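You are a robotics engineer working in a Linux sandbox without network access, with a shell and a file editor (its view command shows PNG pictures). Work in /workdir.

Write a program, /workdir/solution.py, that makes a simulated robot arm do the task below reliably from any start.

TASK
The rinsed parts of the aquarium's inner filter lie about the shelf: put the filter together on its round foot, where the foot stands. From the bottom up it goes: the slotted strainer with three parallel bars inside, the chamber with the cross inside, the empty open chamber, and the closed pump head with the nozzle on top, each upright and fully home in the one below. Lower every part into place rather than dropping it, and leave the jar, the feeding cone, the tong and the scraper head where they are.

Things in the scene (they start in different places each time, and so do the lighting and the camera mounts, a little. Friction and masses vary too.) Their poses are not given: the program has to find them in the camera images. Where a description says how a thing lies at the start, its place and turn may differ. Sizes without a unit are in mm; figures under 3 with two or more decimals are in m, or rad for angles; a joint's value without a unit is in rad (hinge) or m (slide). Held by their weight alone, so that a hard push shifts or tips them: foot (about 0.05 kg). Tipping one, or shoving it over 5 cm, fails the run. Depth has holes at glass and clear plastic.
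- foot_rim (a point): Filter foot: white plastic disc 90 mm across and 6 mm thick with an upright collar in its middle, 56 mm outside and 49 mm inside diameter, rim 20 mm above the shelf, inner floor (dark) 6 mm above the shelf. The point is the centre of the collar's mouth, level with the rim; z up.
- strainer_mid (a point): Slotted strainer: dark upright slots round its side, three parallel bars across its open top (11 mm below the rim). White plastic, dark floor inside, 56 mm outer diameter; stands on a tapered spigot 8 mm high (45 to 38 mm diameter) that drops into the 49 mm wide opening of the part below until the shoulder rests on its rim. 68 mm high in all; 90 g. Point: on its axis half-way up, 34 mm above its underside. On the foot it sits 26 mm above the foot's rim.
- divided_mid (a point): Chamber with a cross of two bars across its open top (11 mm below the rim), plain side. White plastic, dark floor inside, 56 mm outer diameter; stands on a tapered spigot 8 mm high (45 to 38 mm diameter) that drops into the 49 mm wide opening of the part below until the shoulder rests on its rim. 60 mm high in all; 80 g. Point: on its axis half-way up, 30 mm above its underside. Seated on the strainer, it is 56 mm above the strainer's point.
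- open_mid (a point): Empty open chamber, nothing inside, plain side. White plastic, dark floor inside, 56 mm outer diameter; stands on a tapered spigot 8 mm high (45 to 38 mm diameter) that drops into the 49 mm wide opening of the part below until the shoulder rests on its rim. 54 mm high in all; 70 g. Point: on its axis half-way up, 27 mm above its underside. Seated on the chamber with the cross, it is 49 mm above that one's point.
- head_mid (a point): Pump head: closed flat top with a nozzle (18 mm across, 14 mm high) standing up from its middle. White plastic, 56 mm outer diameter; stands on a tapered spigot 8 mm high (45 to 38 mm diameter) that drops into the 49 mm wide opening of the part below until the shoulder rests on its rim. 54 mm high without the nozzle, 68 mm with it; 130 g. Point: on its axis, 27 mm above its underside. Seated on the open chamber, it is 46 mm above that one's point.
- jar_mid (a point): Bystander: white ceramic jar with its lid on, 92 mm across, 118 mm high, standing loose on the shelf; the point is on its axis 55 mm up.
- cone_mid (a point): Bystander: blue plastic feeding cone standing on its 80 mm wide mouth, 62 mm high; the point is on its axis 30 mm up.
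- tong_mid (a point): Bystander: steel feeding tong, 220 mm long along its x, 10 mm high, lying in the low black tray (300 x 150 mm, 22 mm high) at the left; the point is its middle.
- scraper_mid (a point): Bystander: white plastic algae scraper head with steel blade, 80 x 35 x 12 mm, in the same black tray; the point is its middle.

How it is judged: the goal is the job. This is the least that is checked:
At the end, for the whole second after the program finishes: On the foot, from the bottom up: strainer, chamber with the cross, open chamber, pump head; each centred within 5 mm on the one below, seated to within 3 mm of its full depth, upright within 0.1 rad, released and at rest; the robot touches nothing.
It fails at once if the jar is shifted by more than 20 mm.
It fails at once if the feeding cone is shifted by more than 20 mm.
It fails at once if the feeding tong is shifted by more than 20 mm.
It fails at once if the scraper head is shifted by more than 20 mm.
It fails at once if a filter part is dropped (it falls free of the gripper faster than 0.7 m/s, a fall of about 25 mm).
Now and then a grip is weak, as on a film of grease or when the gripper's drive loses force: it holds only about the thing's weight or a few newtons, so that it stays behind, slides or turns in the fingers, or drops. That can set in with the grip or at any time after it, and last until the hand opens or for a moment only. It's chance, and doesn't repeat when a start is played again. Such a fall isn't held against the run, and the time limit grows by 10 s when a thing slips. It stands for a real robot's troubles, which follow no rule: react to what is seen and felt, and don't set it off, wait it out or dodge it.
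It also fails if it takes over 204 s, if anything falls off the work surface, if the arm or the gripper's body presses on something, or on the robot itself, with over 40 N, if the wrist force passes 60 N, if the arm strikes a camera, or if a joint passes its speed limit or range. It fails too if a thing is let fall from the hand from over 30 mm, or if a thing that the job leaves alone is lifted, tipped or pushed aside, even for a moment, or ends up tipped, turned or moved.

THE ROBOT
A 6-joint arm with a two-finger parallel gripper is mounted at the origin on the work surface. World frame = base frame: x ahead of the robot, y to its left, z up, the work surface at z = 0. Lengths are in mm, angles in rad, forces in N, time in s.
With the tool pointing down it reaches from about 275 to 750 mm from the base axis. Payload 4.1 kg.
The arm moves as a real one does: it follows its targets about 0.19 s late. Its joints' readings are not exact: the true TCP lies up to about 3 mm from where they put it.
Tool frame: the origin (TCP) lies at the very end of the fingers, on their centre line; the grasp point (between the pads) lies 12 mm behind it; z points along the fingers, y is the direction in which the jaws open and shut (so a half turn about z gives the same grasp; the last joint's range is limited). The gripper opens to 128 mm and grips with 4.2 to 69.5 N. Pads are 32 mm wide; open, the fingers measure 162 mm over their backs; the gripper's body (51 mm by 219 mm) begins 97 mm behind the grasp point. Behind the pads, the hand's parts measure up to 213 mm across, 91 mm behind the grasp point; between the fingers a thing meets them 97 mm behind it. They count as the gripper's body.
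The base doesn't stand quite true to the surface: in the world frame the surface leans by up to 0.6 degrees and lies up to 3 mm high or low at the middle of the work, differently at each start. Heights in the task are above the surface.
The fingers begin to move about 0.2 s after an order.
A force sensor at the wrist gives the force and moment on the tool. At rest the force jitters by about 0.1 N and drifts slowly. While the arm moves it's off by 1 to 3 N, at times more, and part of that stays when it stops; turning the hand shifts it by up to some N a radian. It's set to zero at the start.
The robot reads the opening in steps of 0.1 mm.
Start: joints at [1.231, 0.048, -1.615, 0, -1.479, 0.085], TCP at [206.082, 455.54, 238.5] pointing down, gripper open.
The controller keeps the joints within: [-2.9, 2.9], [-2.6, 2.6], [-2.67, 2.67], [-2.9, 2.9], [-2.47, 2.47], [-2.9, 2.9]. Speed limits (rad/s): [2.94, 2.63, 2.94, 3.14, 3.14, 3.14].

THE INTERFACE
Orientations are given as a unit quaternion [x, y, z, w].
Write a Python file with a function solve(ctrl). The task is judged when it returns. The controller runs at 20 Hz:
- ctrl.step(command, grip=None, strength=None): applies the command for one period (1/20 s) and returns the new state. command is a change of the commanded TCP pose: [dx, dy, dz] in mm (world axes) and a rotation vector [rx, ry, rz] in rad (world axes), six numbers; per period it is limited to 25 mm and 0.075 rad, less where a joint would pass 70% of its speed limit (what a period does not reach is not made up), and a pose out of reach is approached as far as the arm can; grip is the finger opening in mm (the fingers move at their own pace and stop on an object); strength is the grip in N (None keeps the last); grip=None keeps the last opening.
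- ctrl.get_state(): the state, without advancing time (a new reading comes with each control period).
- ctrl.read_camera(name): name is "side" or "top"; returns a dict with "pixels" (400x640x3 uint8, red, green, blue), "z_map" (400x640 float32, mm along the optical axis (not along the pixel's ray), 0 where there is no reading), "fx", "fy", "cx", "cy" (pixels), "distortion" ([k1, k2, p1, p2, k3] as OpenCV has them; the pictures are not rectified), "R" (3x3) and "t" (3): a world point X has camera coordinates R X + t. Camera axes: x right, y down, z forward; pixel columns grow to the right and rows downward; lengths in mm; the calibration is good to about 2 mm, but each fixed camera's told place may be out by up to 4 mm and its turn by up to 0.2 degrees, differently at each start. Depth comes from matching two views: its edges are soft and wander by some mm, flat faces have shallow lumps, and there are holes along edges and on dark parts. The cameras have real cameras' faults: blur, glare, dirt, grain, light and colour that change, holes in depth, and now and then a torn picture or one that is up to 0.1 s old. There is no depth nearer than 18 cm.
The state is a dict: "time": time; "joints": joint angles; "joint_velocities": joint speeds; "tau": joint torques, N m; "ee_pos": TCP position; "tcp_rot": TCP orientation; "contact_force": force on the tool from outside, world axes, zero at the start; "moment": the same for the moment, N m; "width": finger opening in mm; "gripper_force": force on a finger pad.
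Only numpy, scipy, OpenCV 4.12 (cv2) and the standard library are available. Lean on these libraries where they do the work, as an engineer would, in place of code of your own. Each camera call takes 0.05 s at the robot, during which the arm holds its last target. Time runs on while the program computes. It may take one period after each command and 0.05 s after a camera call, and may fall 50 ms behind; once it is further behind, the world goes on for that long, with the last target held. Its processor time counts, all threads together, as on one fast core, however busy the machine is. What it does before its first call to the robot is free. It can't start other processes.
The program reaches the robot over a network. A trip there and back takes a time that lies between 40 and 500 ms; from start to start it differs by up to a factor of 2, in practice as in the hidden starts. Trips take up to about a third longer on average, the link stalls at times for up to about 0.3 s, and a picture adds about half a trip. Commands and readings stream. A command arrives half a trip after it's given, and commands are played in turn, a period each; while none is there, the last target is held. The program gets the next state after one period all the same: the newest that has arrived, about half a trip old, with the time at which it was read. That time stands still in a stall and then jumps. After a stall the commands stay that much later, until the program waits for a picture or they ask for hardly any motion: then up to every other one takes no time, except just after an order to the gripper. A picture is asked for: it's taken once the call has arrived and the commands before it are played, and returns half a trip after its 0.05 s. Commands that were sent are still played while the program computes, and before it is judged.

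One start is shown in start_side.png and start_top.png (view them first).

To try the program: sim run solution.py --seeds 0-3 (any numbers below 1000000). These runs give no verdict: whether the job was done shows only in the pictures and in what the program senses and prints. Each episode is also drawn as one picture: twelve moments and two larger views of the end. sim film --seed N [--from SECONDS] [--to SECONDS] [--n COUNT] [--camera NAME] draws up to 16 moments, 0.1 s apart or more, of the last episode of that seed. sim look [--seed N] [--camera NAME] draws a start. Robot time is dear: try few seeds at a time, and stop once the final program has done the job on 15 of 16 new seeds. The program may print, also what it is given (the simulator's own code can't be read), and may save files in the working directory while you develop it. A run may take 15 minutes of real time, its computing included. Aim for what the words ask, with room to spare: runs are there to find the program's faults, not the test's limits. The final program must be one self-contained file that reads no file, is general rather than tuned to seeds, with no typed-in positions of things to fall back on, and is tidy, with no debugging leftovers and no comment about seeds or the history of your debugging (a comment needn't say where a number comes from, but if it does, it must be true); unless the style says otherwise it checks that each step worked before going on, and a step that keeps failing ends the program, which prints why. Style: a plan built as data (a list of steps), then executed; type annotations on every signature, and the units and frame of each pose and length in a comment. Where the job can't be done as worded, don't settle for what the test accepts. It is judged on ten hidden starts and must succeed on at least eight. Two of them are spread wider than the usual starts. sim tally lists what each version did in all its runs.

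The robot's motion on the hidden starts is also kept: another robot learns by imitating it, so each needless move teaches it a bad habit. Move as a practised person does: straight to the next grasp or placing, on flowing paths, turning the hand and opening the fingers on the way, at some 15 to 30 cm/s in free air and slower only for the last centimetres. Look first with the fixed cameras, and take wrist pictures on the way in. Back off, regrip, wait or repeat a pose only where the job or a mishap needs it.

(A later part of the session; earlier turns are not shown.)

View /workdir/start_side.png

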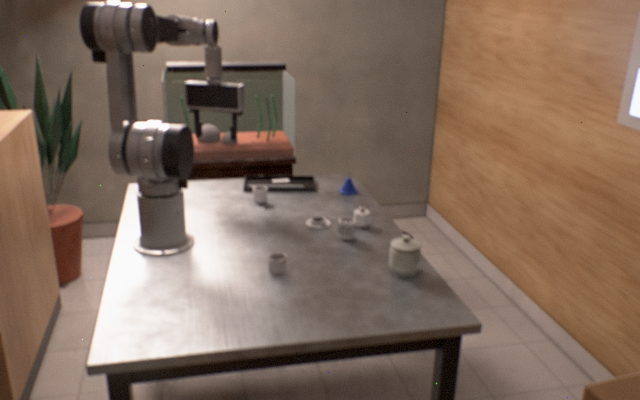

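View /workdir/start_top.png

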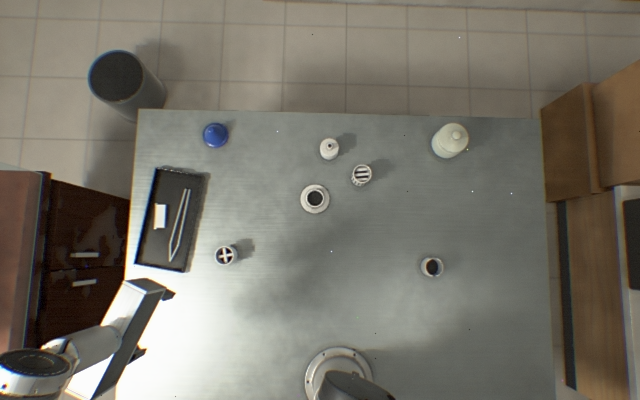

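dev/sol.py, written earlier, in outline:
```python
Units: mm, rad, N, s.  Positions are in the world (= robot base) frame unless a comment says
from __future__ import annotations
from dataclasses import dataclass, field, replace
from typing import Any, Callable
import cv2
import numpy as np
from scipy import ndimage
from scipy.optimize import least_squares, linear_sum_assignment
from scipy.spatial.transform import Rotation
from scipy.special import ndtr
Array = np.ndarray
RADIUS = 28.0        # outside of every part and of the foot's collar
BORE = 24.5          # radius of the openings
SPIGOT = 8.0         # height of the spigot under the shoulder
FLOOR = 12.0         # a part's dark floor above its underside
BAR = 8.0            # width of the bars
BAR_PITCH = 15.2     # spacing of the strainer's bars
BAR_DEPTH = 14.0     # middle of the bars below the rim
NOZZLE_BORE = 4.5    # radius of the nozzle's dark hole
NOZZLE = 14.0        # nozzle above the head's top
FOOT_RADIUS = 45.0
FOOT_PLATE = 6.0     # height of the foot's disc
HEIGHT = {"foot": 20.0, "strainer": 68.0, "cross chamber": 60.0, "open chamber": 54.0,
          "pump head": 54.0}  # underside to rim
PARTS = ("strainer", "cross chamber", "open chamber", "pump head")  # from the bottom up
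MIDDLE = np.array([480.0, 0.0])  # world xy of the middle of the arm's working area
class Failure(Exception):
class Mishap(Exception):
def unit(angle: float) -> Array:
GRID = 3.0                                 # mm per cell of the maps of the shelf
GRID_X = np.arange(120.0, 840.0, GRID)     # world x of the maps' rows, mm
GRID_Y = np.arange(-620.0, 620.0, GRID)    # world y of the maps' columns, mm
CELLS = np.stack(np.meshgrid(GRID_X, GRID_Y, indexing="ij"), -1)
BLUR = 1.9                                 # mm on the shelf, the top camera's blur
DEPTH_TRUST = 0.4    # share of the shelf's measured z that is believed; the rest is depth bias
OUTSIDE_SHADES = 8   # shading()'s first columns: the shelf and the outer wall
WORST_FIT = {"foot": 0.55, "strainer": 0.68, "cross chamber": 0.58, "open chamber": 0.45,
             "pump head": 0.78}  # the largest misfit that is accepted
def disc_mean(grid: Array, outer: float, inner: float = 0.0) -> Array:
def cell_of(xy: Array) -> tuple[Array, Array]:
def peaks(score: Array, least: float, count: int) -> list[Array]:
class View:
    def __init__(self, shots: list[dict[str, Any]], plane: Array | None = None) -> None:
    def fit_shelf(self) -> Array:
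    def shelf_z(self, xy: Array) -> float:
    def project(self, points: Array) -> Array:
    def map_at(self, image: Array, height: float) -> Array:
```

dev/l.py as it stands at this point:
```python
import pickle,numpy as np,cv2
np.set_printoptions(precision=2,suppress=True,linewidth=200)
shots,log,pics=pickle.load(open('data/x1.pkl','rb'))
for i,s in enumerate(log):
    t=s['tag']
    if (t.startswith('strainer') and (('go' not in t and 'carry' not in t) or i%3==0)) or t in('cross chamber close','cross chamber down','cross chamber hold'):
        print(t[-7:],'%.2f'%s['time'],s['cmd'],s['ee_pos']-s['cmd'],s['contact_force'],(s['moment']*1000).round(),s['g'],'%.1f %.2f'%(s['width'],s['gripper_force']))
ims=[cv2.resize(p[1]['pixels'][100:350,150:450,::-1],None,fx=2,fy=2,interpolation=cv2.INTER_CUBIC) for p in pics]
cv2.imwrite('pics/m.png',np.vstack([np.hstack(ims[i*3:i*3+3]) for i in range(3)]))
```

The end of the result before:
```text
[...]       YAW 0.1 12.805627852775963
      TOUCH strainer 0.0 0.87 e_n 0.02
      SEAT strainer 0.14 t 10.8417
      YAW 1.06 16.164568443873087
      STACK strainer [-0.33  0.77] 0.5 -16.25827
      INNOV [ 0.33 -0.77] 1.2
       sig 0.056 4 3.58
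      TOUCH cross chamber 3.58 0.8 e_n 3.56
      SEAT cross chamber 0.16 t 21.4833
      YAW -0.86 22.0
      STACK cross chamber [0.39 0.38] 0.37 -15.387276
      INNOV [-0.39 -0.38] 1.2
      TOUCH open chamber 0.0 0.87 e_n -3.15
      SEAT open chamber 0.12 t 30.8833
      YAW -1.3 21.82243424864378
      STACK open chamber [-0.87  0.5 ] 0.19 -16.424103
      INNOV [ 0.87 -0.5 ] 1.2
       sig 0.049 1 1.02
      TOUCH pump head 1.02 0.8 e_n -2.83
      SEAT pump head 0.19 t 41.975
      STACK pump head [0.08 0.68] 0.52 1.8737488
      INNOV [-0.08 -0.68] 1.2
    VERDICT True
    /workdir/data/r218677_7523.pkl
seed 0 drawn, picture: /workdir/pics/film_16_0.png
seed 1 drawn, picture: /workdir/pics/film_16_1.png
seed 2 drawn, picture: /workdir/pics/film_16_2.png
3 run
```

```bash
cd /workdir; sim film --seed 0 --from 34.5 --to 38 --n 12; cat > dev/l.py <<'E'
import pickle,numpy as np,sys
np.set_printoptions(precision=2,suppress=True,linewidth=200)
log,pics=pickle.load(open(sys.argv[1],'rb'))
for s in log:
    if float(sys.argv[2])<s['time']<float(sys.argv[3]):
        print(s['tag'][:7],'%.2f'%s['time'],s['cmd'],s['ee_pos'],s['contact_force'],(s['moment']*1000).round(),s['g'],'%.1f %.2f'%(s['width'],s['gripper_force']))
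E
python3 dev/l.py data/r218654_7522.pkl 34 37; python3 dev/l.py data/r218637_7521.pkl 9.3 13
python3 - <<'E'
import sys,pickle;sys.path.insert(0,'/workdir/dev')
from sol import *
ims=[]
for f in('r218637_7521','r218654_7522'):
    log,pics=pickle.load(open(f'/workdir/data/{f}.pkl','rb'))
    v=View([p[1] for p in pics[:3]]);r=v.relief
    im=cv2.applyColorMap(np.clip(r*2,0,255).astype(np.uint8),cv2.COLORMAP_TURBO);im[r<=12]=0;ims.append(cv2.resize(im[::-1,::-1],None,fx=2,fy=2,interpolation=0))
ims2=[cv2.resize(pics[-1][1]['pixels'][80:320,120:534,::-1],None,fx=2,fy=2)]*2
cv2.imwrite('/workdir/pics/m.png',np.hstack([np.vstack(ims),np.vstack(ims2)]))
E
```

View /workdir/pics/m.png

View /workdir/pics/film_16_0.png

```text
picture: /workdir/pics/part_0_0.png
reach 34.31 [522.46 -39.72  22.98] [523.22 -39.7   24.37] [ 0.4  -1.47  0.06] [-58. -16. -24.] None 74.0 0.00
grip 34.35 [522.46 -39.72  22.98] [523.22 -39.67  24.24] [ 0.72 -1.59  0.08] [-61. -28. -12.] 72.53 74.0 0.00
grip 34.39 [522.46 -39.72  22.98] [523.18 -39.67  24.11] [ 0.51 -1.66  0.06] [-43. -22. -21.] 71.03 74.0 0.00
grip 34.39 [522.46 -39.72  22.98] [523.18 -39.67  24.11] [ 0.51 -1.66  0.06] [-43. -22. -21.] 69.53 74.0 0.00
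grip 34.39 [522.46 -39.72  22.98] [523.18 -39.67  24.11] [ 0.51 -1.66  0.06] [-43. -22. -21.] 68.03 74.0 0.00
grip 34.56 [522.46 -39.72  22.98] [522.83 -39.66  23.51] [ 0.26 -1.49  0.3 ] [-59. -36. -18.] 66.53 74.0 0.00
grip 34.59 [522.46 -39.72  22.98] [522.74 -39.66  23.39] [ 0.41 -1.62  0.27] [-47. -26. -12.] 65.03 74.0 0.00
grip 34.64 [522.46 -39.72  22.98] [522.65 -39.66  23.25] [ 0.5  -1.52  0.34] [-44. -26. -10.] 63.53 74.0 0.00
grip 34.72 [522.46 -39.72  22.98] [522.55 -39.66  23.11] [ 0.47 -1.44  0.54] [-52. -22. -17.] 62.03 74.0 0.00
grip 34.77 [522.46 -39.72  22.98] [522.53 -39.67  23.07] [ 0.5  -1.39  0.39] [-66. -24. -13.] 60.53 74.0 0.00
grip 34.81 [522.46 -39.72  22.98] [522.51 -39.67  23.05] [ 0.61 -1.46  0.43] [-54.  -9. -10.] 59.03 74.0 0.00
grip 34.86 [522.46 -39.72  22.98] [522.51 -39.67  23.04] [ 0.52 -1.39  0.53] [-48. -33. -17.] 57.53 74.0 0.00
grip 34.90 [522.46 -39.72  22.98] [522.52 -39.67  23.05] [ 0.42 -1.59  0.46] [-56. -30. -10.] 56.03 73.4 0.00
grip 34.95 [522.46 -39.72  22.98] [522.51 -39.66  23.04] [ 0.56 -1.51  0.47] [-58. -26. -18.] 54.53 72.3 0.00
grip 34.99 [522.46 -39.72  22.98] [522.51 -39.66  23.03] [ 0.58 -1.43  0.41] [-46. -29. -24.] 53.03 71.1 0.00
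grip 35.04 [522.46 -39.72  22.98] [522.5  -39.67  23.02] [ 0.53 -1.36  0.48] [-52. -30. -11.] 51.53 69.6 0.00
grip 35.12 [522.46 -39.72  22.98] [522.48 -39.66  23.  ] [ 0.66 -1.48  0.39] [-47. -34. -28.] 0.0 67.4 0.00
grip 35.13 [522.46 -39.72  22.98] [522.47 -39.66  23.  ] [ 0.63 -1.43  0.35] [-44. -19.  -8.] None 67.0 0.00
grip 35.18 [522.46 -39.72  22.98] [522.47 -39.67  22.99] [ 0.47 -1.39  0.47] [-51. -26. -17.] None 65.5 0.00
grip 35.27 [522.46 -39.72  22.98] [522.46 -39.66  22.98] [ 0.43 -1.47  0.36] [-58.  -2. -11.] None 62.8 0.00
grip 35.32 [522.46 -39.72  22.98] [522.46 -39.66  22.98] [ 0.5  -1.48  0.31] [-50. -31. -24.] None 61.5 0.00
grip 35.37 [522.46 -39.72  22.98] [522.46 -39.67  22.97] [ 0.55 -1.42  0.46] [-53. -28. -10.] None 60.0 0.00
grip 35.42 [522.46 -39.72  22.98] [522.45 -39.66  22.97] [ 0.45 -1.47  0.38] [-49. -28. -13.] None 58.5 0.00
grip 35.47 [522.46 -39.72  22.98] [522.45 -39.66  22.97] [ 0.4  -1.6   0.43] [-54. -25. -18.] None 57.0 0.00
grip 35.49 [522.46 -39.72  22.98] [522.45 -39.67  22.97] [ 0.54 -1.62  0.41] [-95.  44. -18.] None 56.1 0.34
grip 35.50 [522.46 -39.72  22.98] [522.45 -39.67  22.97] [-0.05 -1.71  0.6 ] [-81.  50. -23.] None 55.9 0.06
grip 35.55 [522.46 -39.72  22.98] [522.45 -39.66  22.97] [ 0.3  -1.5   0.92] [-58.  -8. -23.] None 55.3 9.00
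carry 35.66 [522.46 -39.72  23.91] [522.45 -39.66  22.97] [ 0.34 -1.51  0.76] [-51.  -2. -19.] None 55.3 9.00
carry 35.67 [522.46 -39.72  26.45] [522.45 -39.67  22.97] [ 0.34 -1.63  0.78] [-43.   1. -18.] None 55.3 9.00
carry 35.73 [522.46 -39.72  30.74] [522.47 -39.66  22.97] [ 0.48 -1.62  0.54] [-77.  -9.  -9.] None 55.3 3.14
carry 35.81 [522.46 -39.72  36.77] [522.46 -39.67  22.97] [ 0.39 -1.6   0.53] [-72. -20. -14.] None 55.3 2.46
carry 35.86 [522.23 -38.75  44.29] [522.47 -39.67  22.97] [ 0.29 -1.7   0.49] [-77.  -6. -13.] None 55.3 2.45
carry 35.91 [521.38 -35.23  52.8 ] [522.46 -39.67  22.96] [ 0.29 -1.73  0.42] [-77.  -8. -20.] None 55.3 2.45
carry 35.94 [519.98 -29.44  62.03] [522.46 -39.66  22.96] [ 0.25 -1.76  0.48] [-71. -15.  -8.] None 55.3 2.45
carry 35.99 [518.09 -21.63  71.88] [522.47 -39.67  22.97] [ 0.24 -1.65  0.53] [-74.  -1. -21.] None 55.3 2.45
carry 36.03 [515.86 -12.42  82.  ] [522.47 -39.67  22.97] [ 0.24 -1.64  0.49] [-74. -12. -15.] None 55.3 2.45
carry 36.08 [513.61  -3.07  92.02] [522.47 -39.66  22.97] [ 0.29 -1.69  0.46] [-74. -14. -10.] None 55.3 2.45
carry 36.15 [511.35   6.27 102.05] [522.27 -39.67  23.06] [ 0.92 -1.42 -0.02] [ -23. -152.   -8.] None 55.3 2.44
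carry 36.20 [509.09  15.62 112.08] [521.3  -39.67  23.79] [ 0.58 -1.56 -0.73] [-23. -97. -17.] None 55.3 2.45
carry 36.23 [506.83  24.97 122.11] [520.72 -39.67  24.63] [ 0.66 -1.34 -1.37] [-18. -90. -27.] None 55.3 2.45
carry 36.27 [504.57  34.31 132.14] [519.93 -39.66  27.62] [ 0.23 -1.39 -1.44] [-29. -62. -22.] None 55.3 2.45
carry 36.37 [502.31  43.66 142.17] [519.8  -38.52  38.14] [-0.19 -3.23 -1.33] [-166.   30.  -27.] None 55.3 2.45
carry 36.42 [500.05  53.01 152.2 ] [520.04 -36.18  46.3 ] [-0.38 -2.26 -1.2 ] [-188.   19.  -15.] None 55.3 2.44
carry 36.47 [497.79  62.35 162.23] [520.02 -31.96  55.58] [ 1.61 -2.27 -0.44] [-191.   18.  -29.] None 54.0 0.73
carry 36.49 [495.53  71.7  172.26] [519.79 -29.13  60.48] [ 0.74 -2.87 -0.55] [-133.  -54.  -18.] None 44.2 0.00
carry 36.54 [493.73  79.18 180.28] [518.82 -22.27  70.54] [ 1.62 -2.81 -0.24] [-177.   -7.  -24.] None 23.0 0.27
carry 36.60 [492.37  84.79 186.3 ] [516.94 -12.75  82.46] [ 0.6  -1.2  -0.36] [-89. -14.  -7.] None 6.8 0.00
carry 36.65 [491.47  88.52 190.31] [514.96  -3.86  92.7 ] [ 0.17 -2.26 -0.65] [-73. -10. -22.] None 2.4 0.00
carry 36.72 [491.02  90.39 192.31] [512.08   8.47 106.29] [ 0.21 -1.86 -0.44] [-54.  -0. -16.] None 0.6 0.00
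step 36.76 [491.02  90.39 192.31] [510.24  16.26 114.75] [-0.15 -1.6   0.14] [-65.  -6.  -6.] 80 0.4 0.00
wait 36.81 [491.02  90.39 192.31] [508.    25.63 124.84] [ 0.34 -1.71  0.21] [-49. -16. -27.] None 0.4 0.00
wait 36.85 [491.02  90.39 192.31] [506.13  33.44 133.22] [-0.26 -1.79  0.43] [-44. -13. -16.] None 0.4 0.00
wait 36.90 [491.02  90.39 192.31] [503.86  42.81 143.24] [ 0.67 -1.44 -0.25] [-54.  -9. -17.] None 0.4 0.00
wait 36.97 [491.02  90.39 192.31] [500.86  55.24 156.55] [ 0.39 -1.29 -0.  ] [-36.  -6. -13.] None 0.4 0.00
carry 9.35 [501.49 195.85  54.05] [481.22 121.29 102.46] [-0.06  0.02 -0.76] [12.  8.  4.] None 56.2 9.00
carry 9.40 [501.49 195.85  51.29] [484.89 134.5  100.04] [-0.12  0.95 -1.49] [10.  6. 16.] None 56.2 9.00
carry 9.45 [501.49 195.85  49.14] [488.57 147.51  97.57] [ 0.09  1.33 -0.85] [40.  5. -3.] None 56.2 9.00
carry 9.50 [501.49 195.85  47.47] [492.23 159.92  94.87] [ 0.29  1.08 -0.76] [ 88. -14.   8.] None 56.2 9.00
carry 9.55 [501.49 195.85  46.52] [495.66 171.13  91.61] [ 1.06  2.03 -0.  ] [115. -38. -17.] None 56.2 9.00
seat 9.56 [501.49 195.85  46.12] [496.19 172.84  90.99] [ 1.    1.97 -0.01] [119. -39.   2.] None 56.2 9.00
seat 9.57 [501.49 195.85  45.72] [496.7  174.49  90.35] [0.88 1.87 0.13] [114. -33.  -3.] None 56.2 9.00
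seat 9.62 [501.49 195.85  45.32] [499.36 183.16  85.92] [0.41 1.91 0.18] [143. -55.   5.] None 56.2 9.00
seat 9.67 [501.49 195.85  44.92] [501.17 189.41  80.53] [ 1.36  1.75 -0.36] [163. -59.  -9.] None 56.2 9.00
seat 9.78 [501.49 195.85  44.52] [501.51 194.56  66.96] [-0.02  0.84 -0.73] [ 69. -26.   5.] None 56.2 9.00
seat 9.82 [501.49 195.85  44.12] [500.72 194.53  61.36] [ 0.79  0.82 -1.2 ] [ 24.  -2. -10.] None 56.2 9.00
seat 9.88 [501.49 195.85  43.72] [500.04 194.2   56.84] [ 0.    0.44 -1.43] [ 7. 23.  6.] None 56.2 9.00
seat 9.95 [501.49 195.85  43.32] [499.91 194.13  52.31] [ 0.09  0.2  -1.69] [3. 5. 4.] None 56.2 9.00
seat 10.00 [501.49 195.85  42.92] [500.41 194.37  50.51] [ 0.43  0.49 -1.44] [-6.  6. -4.] None 56.2 9.00
seat 10.03 [501.49 195.85  42.52] [500.73 194.52  49.86] [ 0.37  0.37 -1.12] [-5.  1. -7.] None 56.2 9.00
seat 10.07 [501.49 195.85  42.12] [501.37 194.84  48.93] [ 0.87  0.37 -0.69] [  3. -22. -21.] None 56.2 9.00
seat 10.13 [501.49 195.85  41.72] [501.83 195.13  48.08] [ 0.66  0.34 -0.51] [ 20. -12. -23.] None 56.2 9.00
seat 10.18 [501.49 195.85  41.32] [502.07 195.38  47.48] [ 0.78  0.56 -0.39] [ 17.  -9. -26.] None 56.2 9.00
seat 10.25 [501.49 195.85  40.92] [502.23 195.68  46.76] [ 0.63  0.35 -0.81] [  4. -11. -11.] None 56.2 9.00
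seat 10.30 [501.49 195.85  40.52] [502.21 195.83  46.17] [ 0.82  0.28 -0.85] [ -1. -19.  -6.] None 56.2 9.00
seat 10.33 [501.49 195.85  40.12] [502.15 195.89  45.77] [ 0.61  0.35 -0.85] [ 7. -0. -3.] None 56.2 9.00
seat 10.36 [501.49 195.85  39.72] [502.07 195.9   45.45] [ 0.65  0.37 -0.71] [ 3. -5. -6.] None 56.2 9.00
seat 10.41 [501.49 195.85  39.32] [501.91 195.92  44.82] [ 0.52  0.31 -0.66] [ 19. -10.  -0.] None 56.2 9.00
seat 10.49 [501.49 195.85  38.92] [501.66 195.9   43.8 ] [ 0.69  0.6  -0.61] [ 17.  -3. -13.] None 56.2 9.00
seat 10.54 [501.49 195.85  38.52] [501.57 195.89  43.27] [ 0.41  0.62 -0.94] [  7. -12. -13.] None 56.2 9.00
seat 10.57 [501.49 195.85  38.12] [501.54 195.9   42.94] [ 0.48  0.68 -0.84] [ 4.  2. -6.] None 56.2 9.00
seat 10.62 [501.49 195.85  37.72] [501.51 195.9   42.48] [ 0.81  0.49 -1.08] [ 12. -12.  -8.] None 56.2 9.00
seat 10.68 [501.49 195.85  37.32] [501.51 195.91  42.06] [ 0.45  0.46 -0.82] [  9.   0. -16.] None 56.2 9.00
seat 10.72 [501.49 195.85  36.92] [501.51 195.92  41.64] [ 0.56  0.38 -0.96] [  4. -15.  -4.] None 56.2 8.99
seat 10.78 [501.49 195.85  36.52] [501.51 195.92  41.23] [ 0.45  0.48 -0.76] [ 12.  -2. -11.] None 56.2 9.00
seat 10.83 [501.49 195.85  36.12] [501.51 195.92  40.76] [ 0.61  0.62 -0.76] [  7.  -4. -12.] None 56.2 9.00
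seat 10.88 [501.49 195.85  35.72] [501.5  195.92  40.34] [ 0.89  0.45 -0.72] [  4.   2. -22.] None 56.2 9.00
seat 10.94 [501.49 195.85  35.32] [501.48 195.91  39.86] [ 0.69  0.64 -0.71] [-11.  -7.  -1.] None 56.2 9.00
seat 10.99 [501.49 195.85  34.92] [501.47 195.9   39.44] [ 0.79  0.51 -0.8 ] [ 6. -4. -6.] None 56.2 9.00
seat 11.05 [501.49 195.85  34.52] [501.46 195.91  38.97] [ 0.61  0.69 -0.77] [ -5.   3. -17.] None 56.2 9.00
seat 11.10 [501.49 195.85  34.12] [501.46 195.9   38.56] [ 0.57  0.65 -0.86] [ 1. -2. -9.] None 56.2 9.00
seat 11.14 [501.49 195.85  33.72] [501.47 195.91  38.23] [ 0.66  0.57 -1.11] [-2. -6. -4.] None 56.2 9.00
seat 11.19 [501.49 195.85  33.32] [501.47 195.91  37.82] [ 0.55  0.59 -0.71] [ 3. -7. -5.] None 56.2 9.00
seat 11.23 [501.49 195.85  32.92] [501.46 195.91  37.48] [ 0.42  0.32 -0.83] [ -0. -17. -14.] None 56.2 9.00
seat 11.28 [501.49 195.85  32.52] [501.47 195.9   37.08] [ 0.52  0.23 -0.88] [ 6.  9. -9.] None 56.2 9.00
seat 11.34 [501.49 195.85  32.12] [501.47 195.9   36.62] [ 0.44  0.51 -0.84] [  9. -10.   1.] None 56.2 9.00
seat 11.39 [501.49 195.85  31.72] [501.47 195.91  36.22] [ 0.78  0.35 -0.91] [17. -7. -7.] None 56.2 9.00
seat 11.44 [501.49 195.85  31.32] [501.46 195.9   35.82] [ 0.53  0.08 -0.86] [  1.  -6. -11.] None 56.2 9.00
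seat 11.50 [501.49 195.85  30.92] [501.46 195.9   35.35] [ 0.62  0.22 -0.79] [ 8. -2.  2.] None 56.2 9.00
seat 11.55 [501.49 195.85  30.52] [501.46 195.9   34.95] [ 0.66  0.32 -0.64] [11. -5. -8.] None 56.2 9.00
seat 11.57 [501.49 195.85  30.12] [501.47 195.9   34.82] [ 0.61  0.3  -0.94] [ 16.  -8. -11.] None 56.2 9.00
seat 11.62 [501.49 195.85  29.72] [501.47 195.9   34.41] [ 0.33  0.35 -0.95] [-9. -1. -4.] None 56.2 9.00
seat 11.67 [501.49 195.85  29.32] [501.47 195.9   34.02] [ 0.4   0.05 -0.98] [  7.  -4. -11.] None 56.2 9.00
seat 11.72 [501.49 195.85  28.92] [501.46 195.9   33.55] [ 0.42  0.14 -0.92] [ 1. -1. -8.] None 56.2 9.00
seat 11.78 [501.49 195.85  28.52] [501.47 195.9   33.16] [ 0.44  0.42 -1.16] [-5. -5.  3.] None 56.2 9.00
seat 11.85 [501.49 195.85  28.12] [501.46 195.9   32.54] [ 0.24  0.06 -0.72] [ 8.  1. -4.] None 56.2 9.00
seat 11.90 [501.49 195.85  27.72] [501.47 195.89  32.15] [ 0.33  0.36 -0.8 ] [13.  5. -2.] None 56.2 9.00
seat 11.95 [501.49 195.85  27.52] [501.49 195.86  31.91] [-1.51  1.2  11.23] [162. 459. -32.] None 56.2 9.00
seat 12.00 [501.49 195.85  31.95] [501.5  195.86  31.84] [-2.73  0.8  16.74] [ 56. 802. -45.] None 56.2 9.00
release 12.05 [501.49 195.85  31.95] [501.51 195.88  31.81] [-3.75  0.31 17.97] [ -85. 1068.  -37.] 74.0 56.2 9.01
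release 12.10 [501.49 195.85  31.95] [501.51 195.89  31.75] [-4.88  0.03 20.48] [-183. 1422.  -42.] None 56.2 9.02
release 12.15 [501.49 195.85  31.95] [501.61 195.92  31.61] [-4.84 -0.38 19.8 ] [-279. 1370.  -36.] None 56.2 9.02
release 12.20 [501.49 195.85  31.95] [501.84 195.98  31.39] [-4.   -0.48 18.34] [-323. 1202.  -11.] None 56.2 9.01
release 12.25 [501.49 195.85  31.95] [501.99 196.03  31.09] [-3.98 -0.13 20.06] [-292. 1273.  -20.] None 56.2 9.04
release 12.30 [501.49 195.85  31.95] [502.06 196.06  30.71] [-4.55 -0.22 19.46] [-278. 1290.   22.] None 56.2 9.02
release 12.34 [501.49 195.85  31.95] [502.09 196.08  30.36] [-4.28 -0.19 19.68] [-225. 1285.   28.] None 56.2 9.02
release 12.39 [501.49 195.85  31.95] [502.11 196.09  29.96] [-3.91  0.21 19.31] [-144. 1180.   29.] None 56.2 9.02
release 12.44 [501.49 195.85  31.95] [502.1  196.09  29.86] [-3.5   0.51 19.66] [ -92. 1021.   33.] None 56.2 9.02
release 12.47 [501.49 195.85  31.95] [502.09 196.08  29.93] [-1.51  1.08 12.65] [ 60. 520.  55.] None 56.2 9.01
release 12.53 [501.49 195.85  31.95] [502.05 196.06  30.13] [ 0.49  0.49 -0.27] [ 26. -43.  -3.] None 56.2 9.00
release 12.59 [501.49 195.85  31.95] [501.71 195.89  30.49] [0.2  0.69 0.21] [-6.  9. -1.] None 57.0 0.00
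release 12.64 [501.49 195.85  31.95] [501.45 195.76  30.75] [0.08 0.61 0.35] [3. 7. 5.] None 63.4 0.00
reach 12.70 [501.49 195.85  32.87] [501.32 195.71  31.01] [0.1  0.67 0.59] [ 11.  -5. -15.] None 70.7 0.00
reach 12.75 [501.49 195.85  35.43] [501.27 195.68  31.19] [-0.03  0.55  0.45] [ -3. -12.   8.] None 72.8 0.00
reach 12.80 [501.49 195.85  39.74] [501.25 195.68  31.33] [0.12 0.65 0.4 ] [-2.  5.  1.] None 73.6 0.00
reach 12.85 [501.49 195.85  45.79] [501.22 195.66  31.42] [0.25 0.74 0.4 ] [ 8. -9. -0.] None 73.8 0.00
reach 12.89 [501.49 195.85  53.58] [501.2  195.66  31.47] [0.26 0.62 0.25] [  6. -14.  -2.] None 73.9 0.00
reach 12.94 [501.49 195.85  63.1 ] [501.2  195.66  31.53] [0.23 0.66 0.32] [  0. -13.  -4.] None 74.0 0.00
reach 12.99 [501.51 195.75  74.27] [501.25 195.67  31.59] [0.33 0.51 0.31] [  9. -13.   2.] None 74.0 0.00
```

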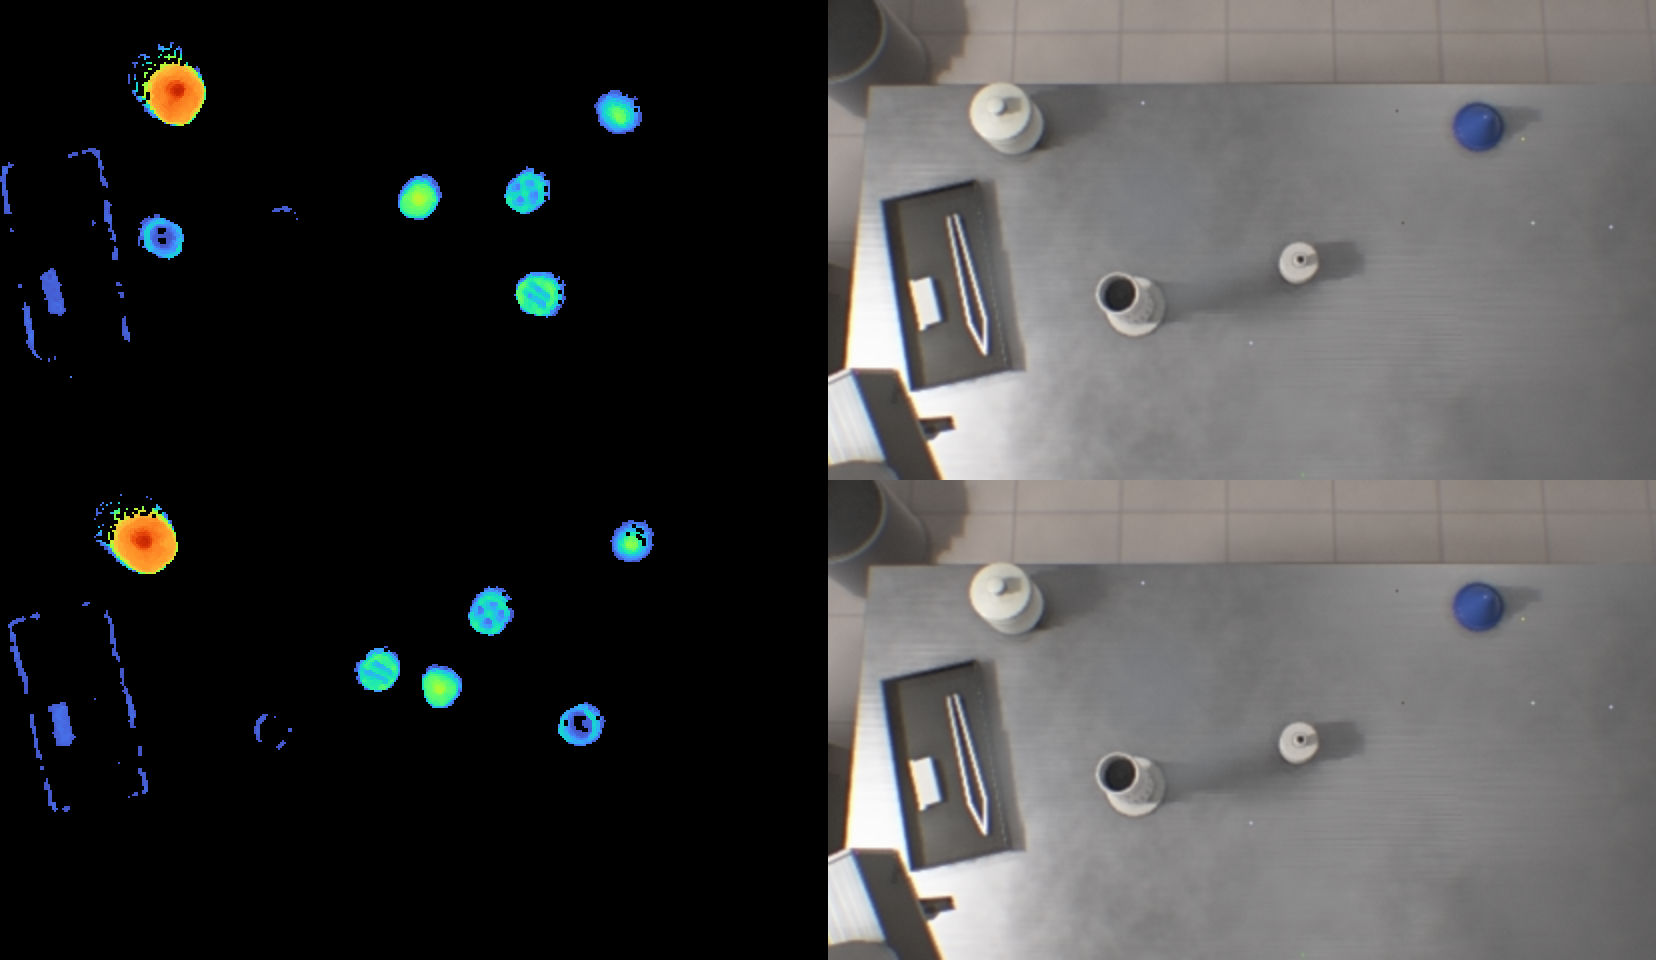

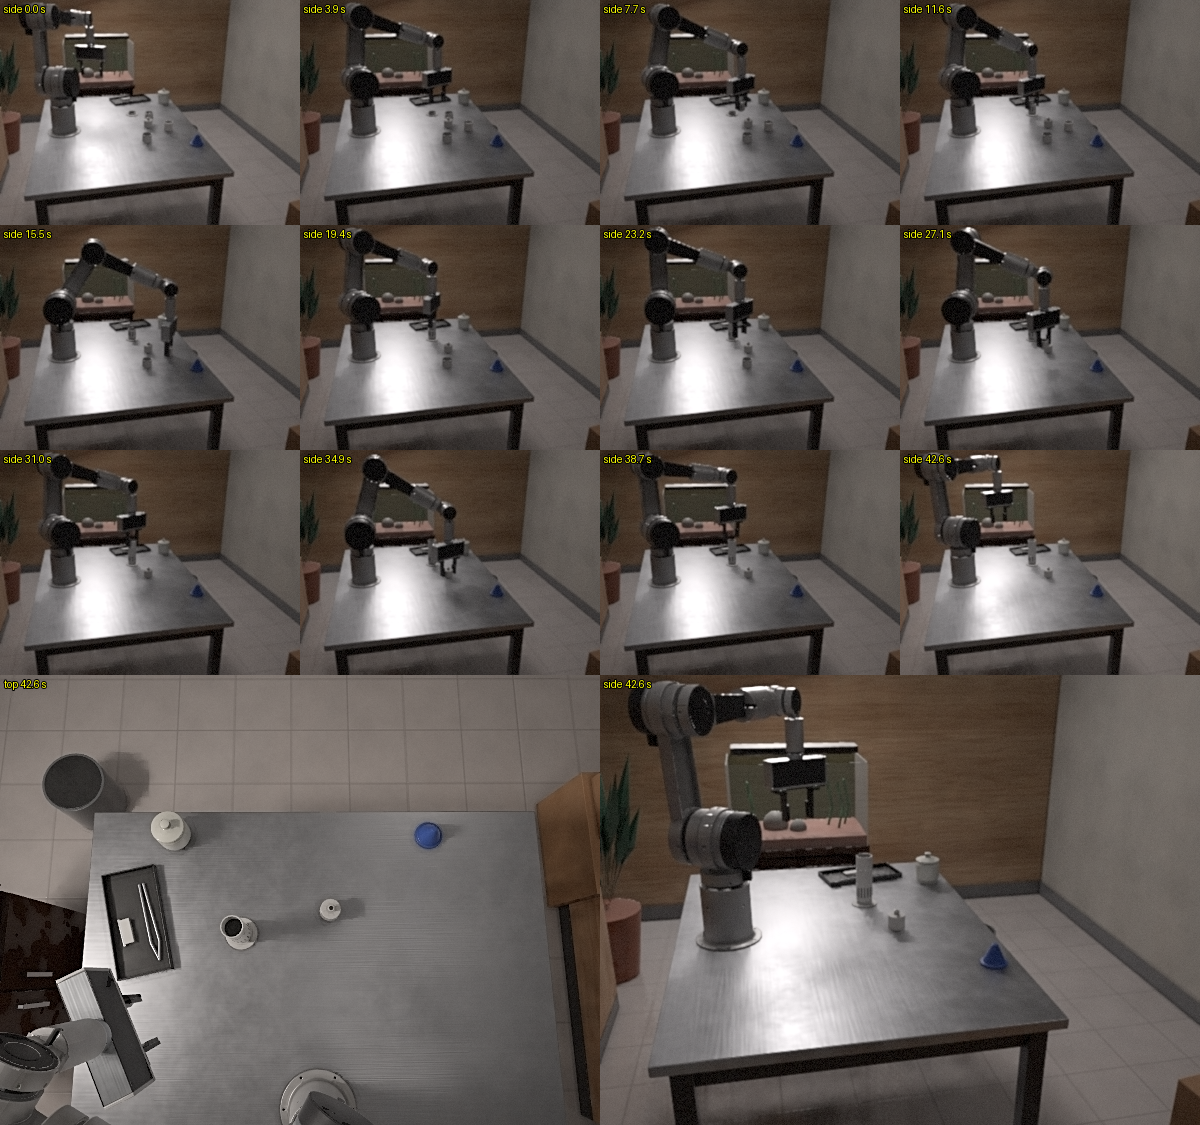

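```bash
cd /workdir; cat > dev/k2.py <<'E'
import pickle,glob,numpy as np
F=[];M=[]
for f in glob.glob('data/r*.pkl')+['data/x1.pkl']:
    d=pickle.load(open(f,'rb'));log=d[0] if len(d)==2 else d[1]
    L=[s for s in log if s['tag']=='grip' or s['tag'].endswith('close')]
    for i in range(8,len(L)):
        if 0.01<L[i]['gripper_force']<1 and L[i]['width']>57:
            j=i
            while L[j]['gripper_force']>0.01:j-=1
            F.append(L[i]['contact_force']-np.mean([s['contact_force'] for s in L[j-4:j+1]],0));M.append(L[i]['moment']-np.mean([s['moment'] for s in L[j-4:j+1]],0))
F=np.array(F);M=np.array(M)*1000;m=np.r_[M[:,0],-M[:,1]];f=np.r_[F[:,1],F[:,0]];print(len(f),m@m/(m@f),m@f/(f@f))
E
python3 dev/k2.py
cat > dev/x2.py <<'E'

def leaning(yaw, lean): return pointing_down(yaw) * Rotation.from_euler("y", lean)
def swing(arm, pos, a, b, grip=None):
    n=int(max(np.linalg.norm(pos-arm.pos)/130, np.abs(np.subtract(a,b)).max()/0.45,0.6)/PERIOD);p0=arm.pos
    for t in np.linspace(0,1,n+1)[1:]:
        s=t*t*(3-2*t);arm.step(p0+(pos-p0)*s,leaning(*(np.array(a)+s*np.subtract(b,a))),grip)
def topple(job,name,turn,sg):
    arm=job.arm;xy=job.loose.pop(name);az=np.arctan2(xy[1],xy[0]);yaw=az+sg*np.pi/2*0.85
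    z0=job.view.shelf_z(xy);a=(arm.yaw(),0.0);b=(yaw,np.pi/4);c=(yaw+turn,-np.pi/4)
    tb=leaning(*b).apply([0,0,12]);tc=leaning(*c).apply([0,0,12])
    swing(arm,np.r_[xy,140],a,b,90);swing(arm,np.r_[xy,z0+33]+tb,b,b)
    arm.step(grip=0);arm.wait(lambda:False,1.0);swing(arm,np.r_[xy,120],b,b);swing(arm,np.r_[xy,120],b,c)
    swing(arm,np.r_[xy,z0+36]+tc,c,c);arm.wait(lambda:False,.5);arm.step(grip=90);arm.wait(lambda:False,.6)
    swing(arm,np.r_[xy,140],c,c);print(name,xy,'axis',(leaning(*c)*leaning(*b).inv()).apply([0,0,1]),arm.state['joints'],arm.state['ee_pos']-arm.pos)
    swing(arm,arm.pos,c,(c[0],0.0))
def solve(ctrl):
    job=Job(Arm(ctrl));job.survey()
    for n,t,sg in zip(PARTS,(0.3,-0.5,0.7,-0.2),(1,1,-1,-1)): topple(job,n,t,sg)
    a=(job.arm.yaw(),0.);swing(job.arm,np.array([206,455,280.]),a,(0.5,0.));job.arm.wait(lambda:False,.5);job.arm.look(3)
E
cat dev/sol.py dev/x2.py dev/z_log.py > dev/run2.py; sim run dev/run2.py --seeds 3
```

```text
122 221.12151243973815 162.79813999285264
seed 3: stopped at 29.70 s: the arm or the gripper's body pressed on something with over 40 N (29.7 s, 0.51 s of it while the program computed)
  peaks (forces smoothed over 0.04 s; joint_speed as a share of its limit): {'wrist_N': 43.79, 'joint_speed': 0.62}
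  printed:
    SURVEY [452.12  93.45] {'strainer': Sighting(xy=array([ 559.27, -115.05]), misfit=0.487374399881923), 'cross chamber': Sighting(xy=array([ 529.68, -402.65]), misfit=0.38084415216833384), 'open chamber': Sighting(xy=array([433.34, 337.33]), misfit=0.1925405156436322), 'pump head': Sighting(xy=array([714.91,  80.47]), misfit=0.579393449880095)}
    strainer [ 559.27 -115.05] axis [ 0.14  0.99 -0.  ] [ 0.3   0.66 -1.61 -0.72 -1.35 -0.79] [ -2.9   -8.21 -98.06]
    cross chamber [ 529.68 -402.65] axis [ 0.98  0.18 -0.  ] [-0.37  1.37 -0.34 -0.44 -2.06 -0.65] [-28.83   8.69 -77.46]
    /workdir/data/r218949_11290.pkl
seed 3 drawn, picture: /workdir/pics/film_17_3.png
1 run
```

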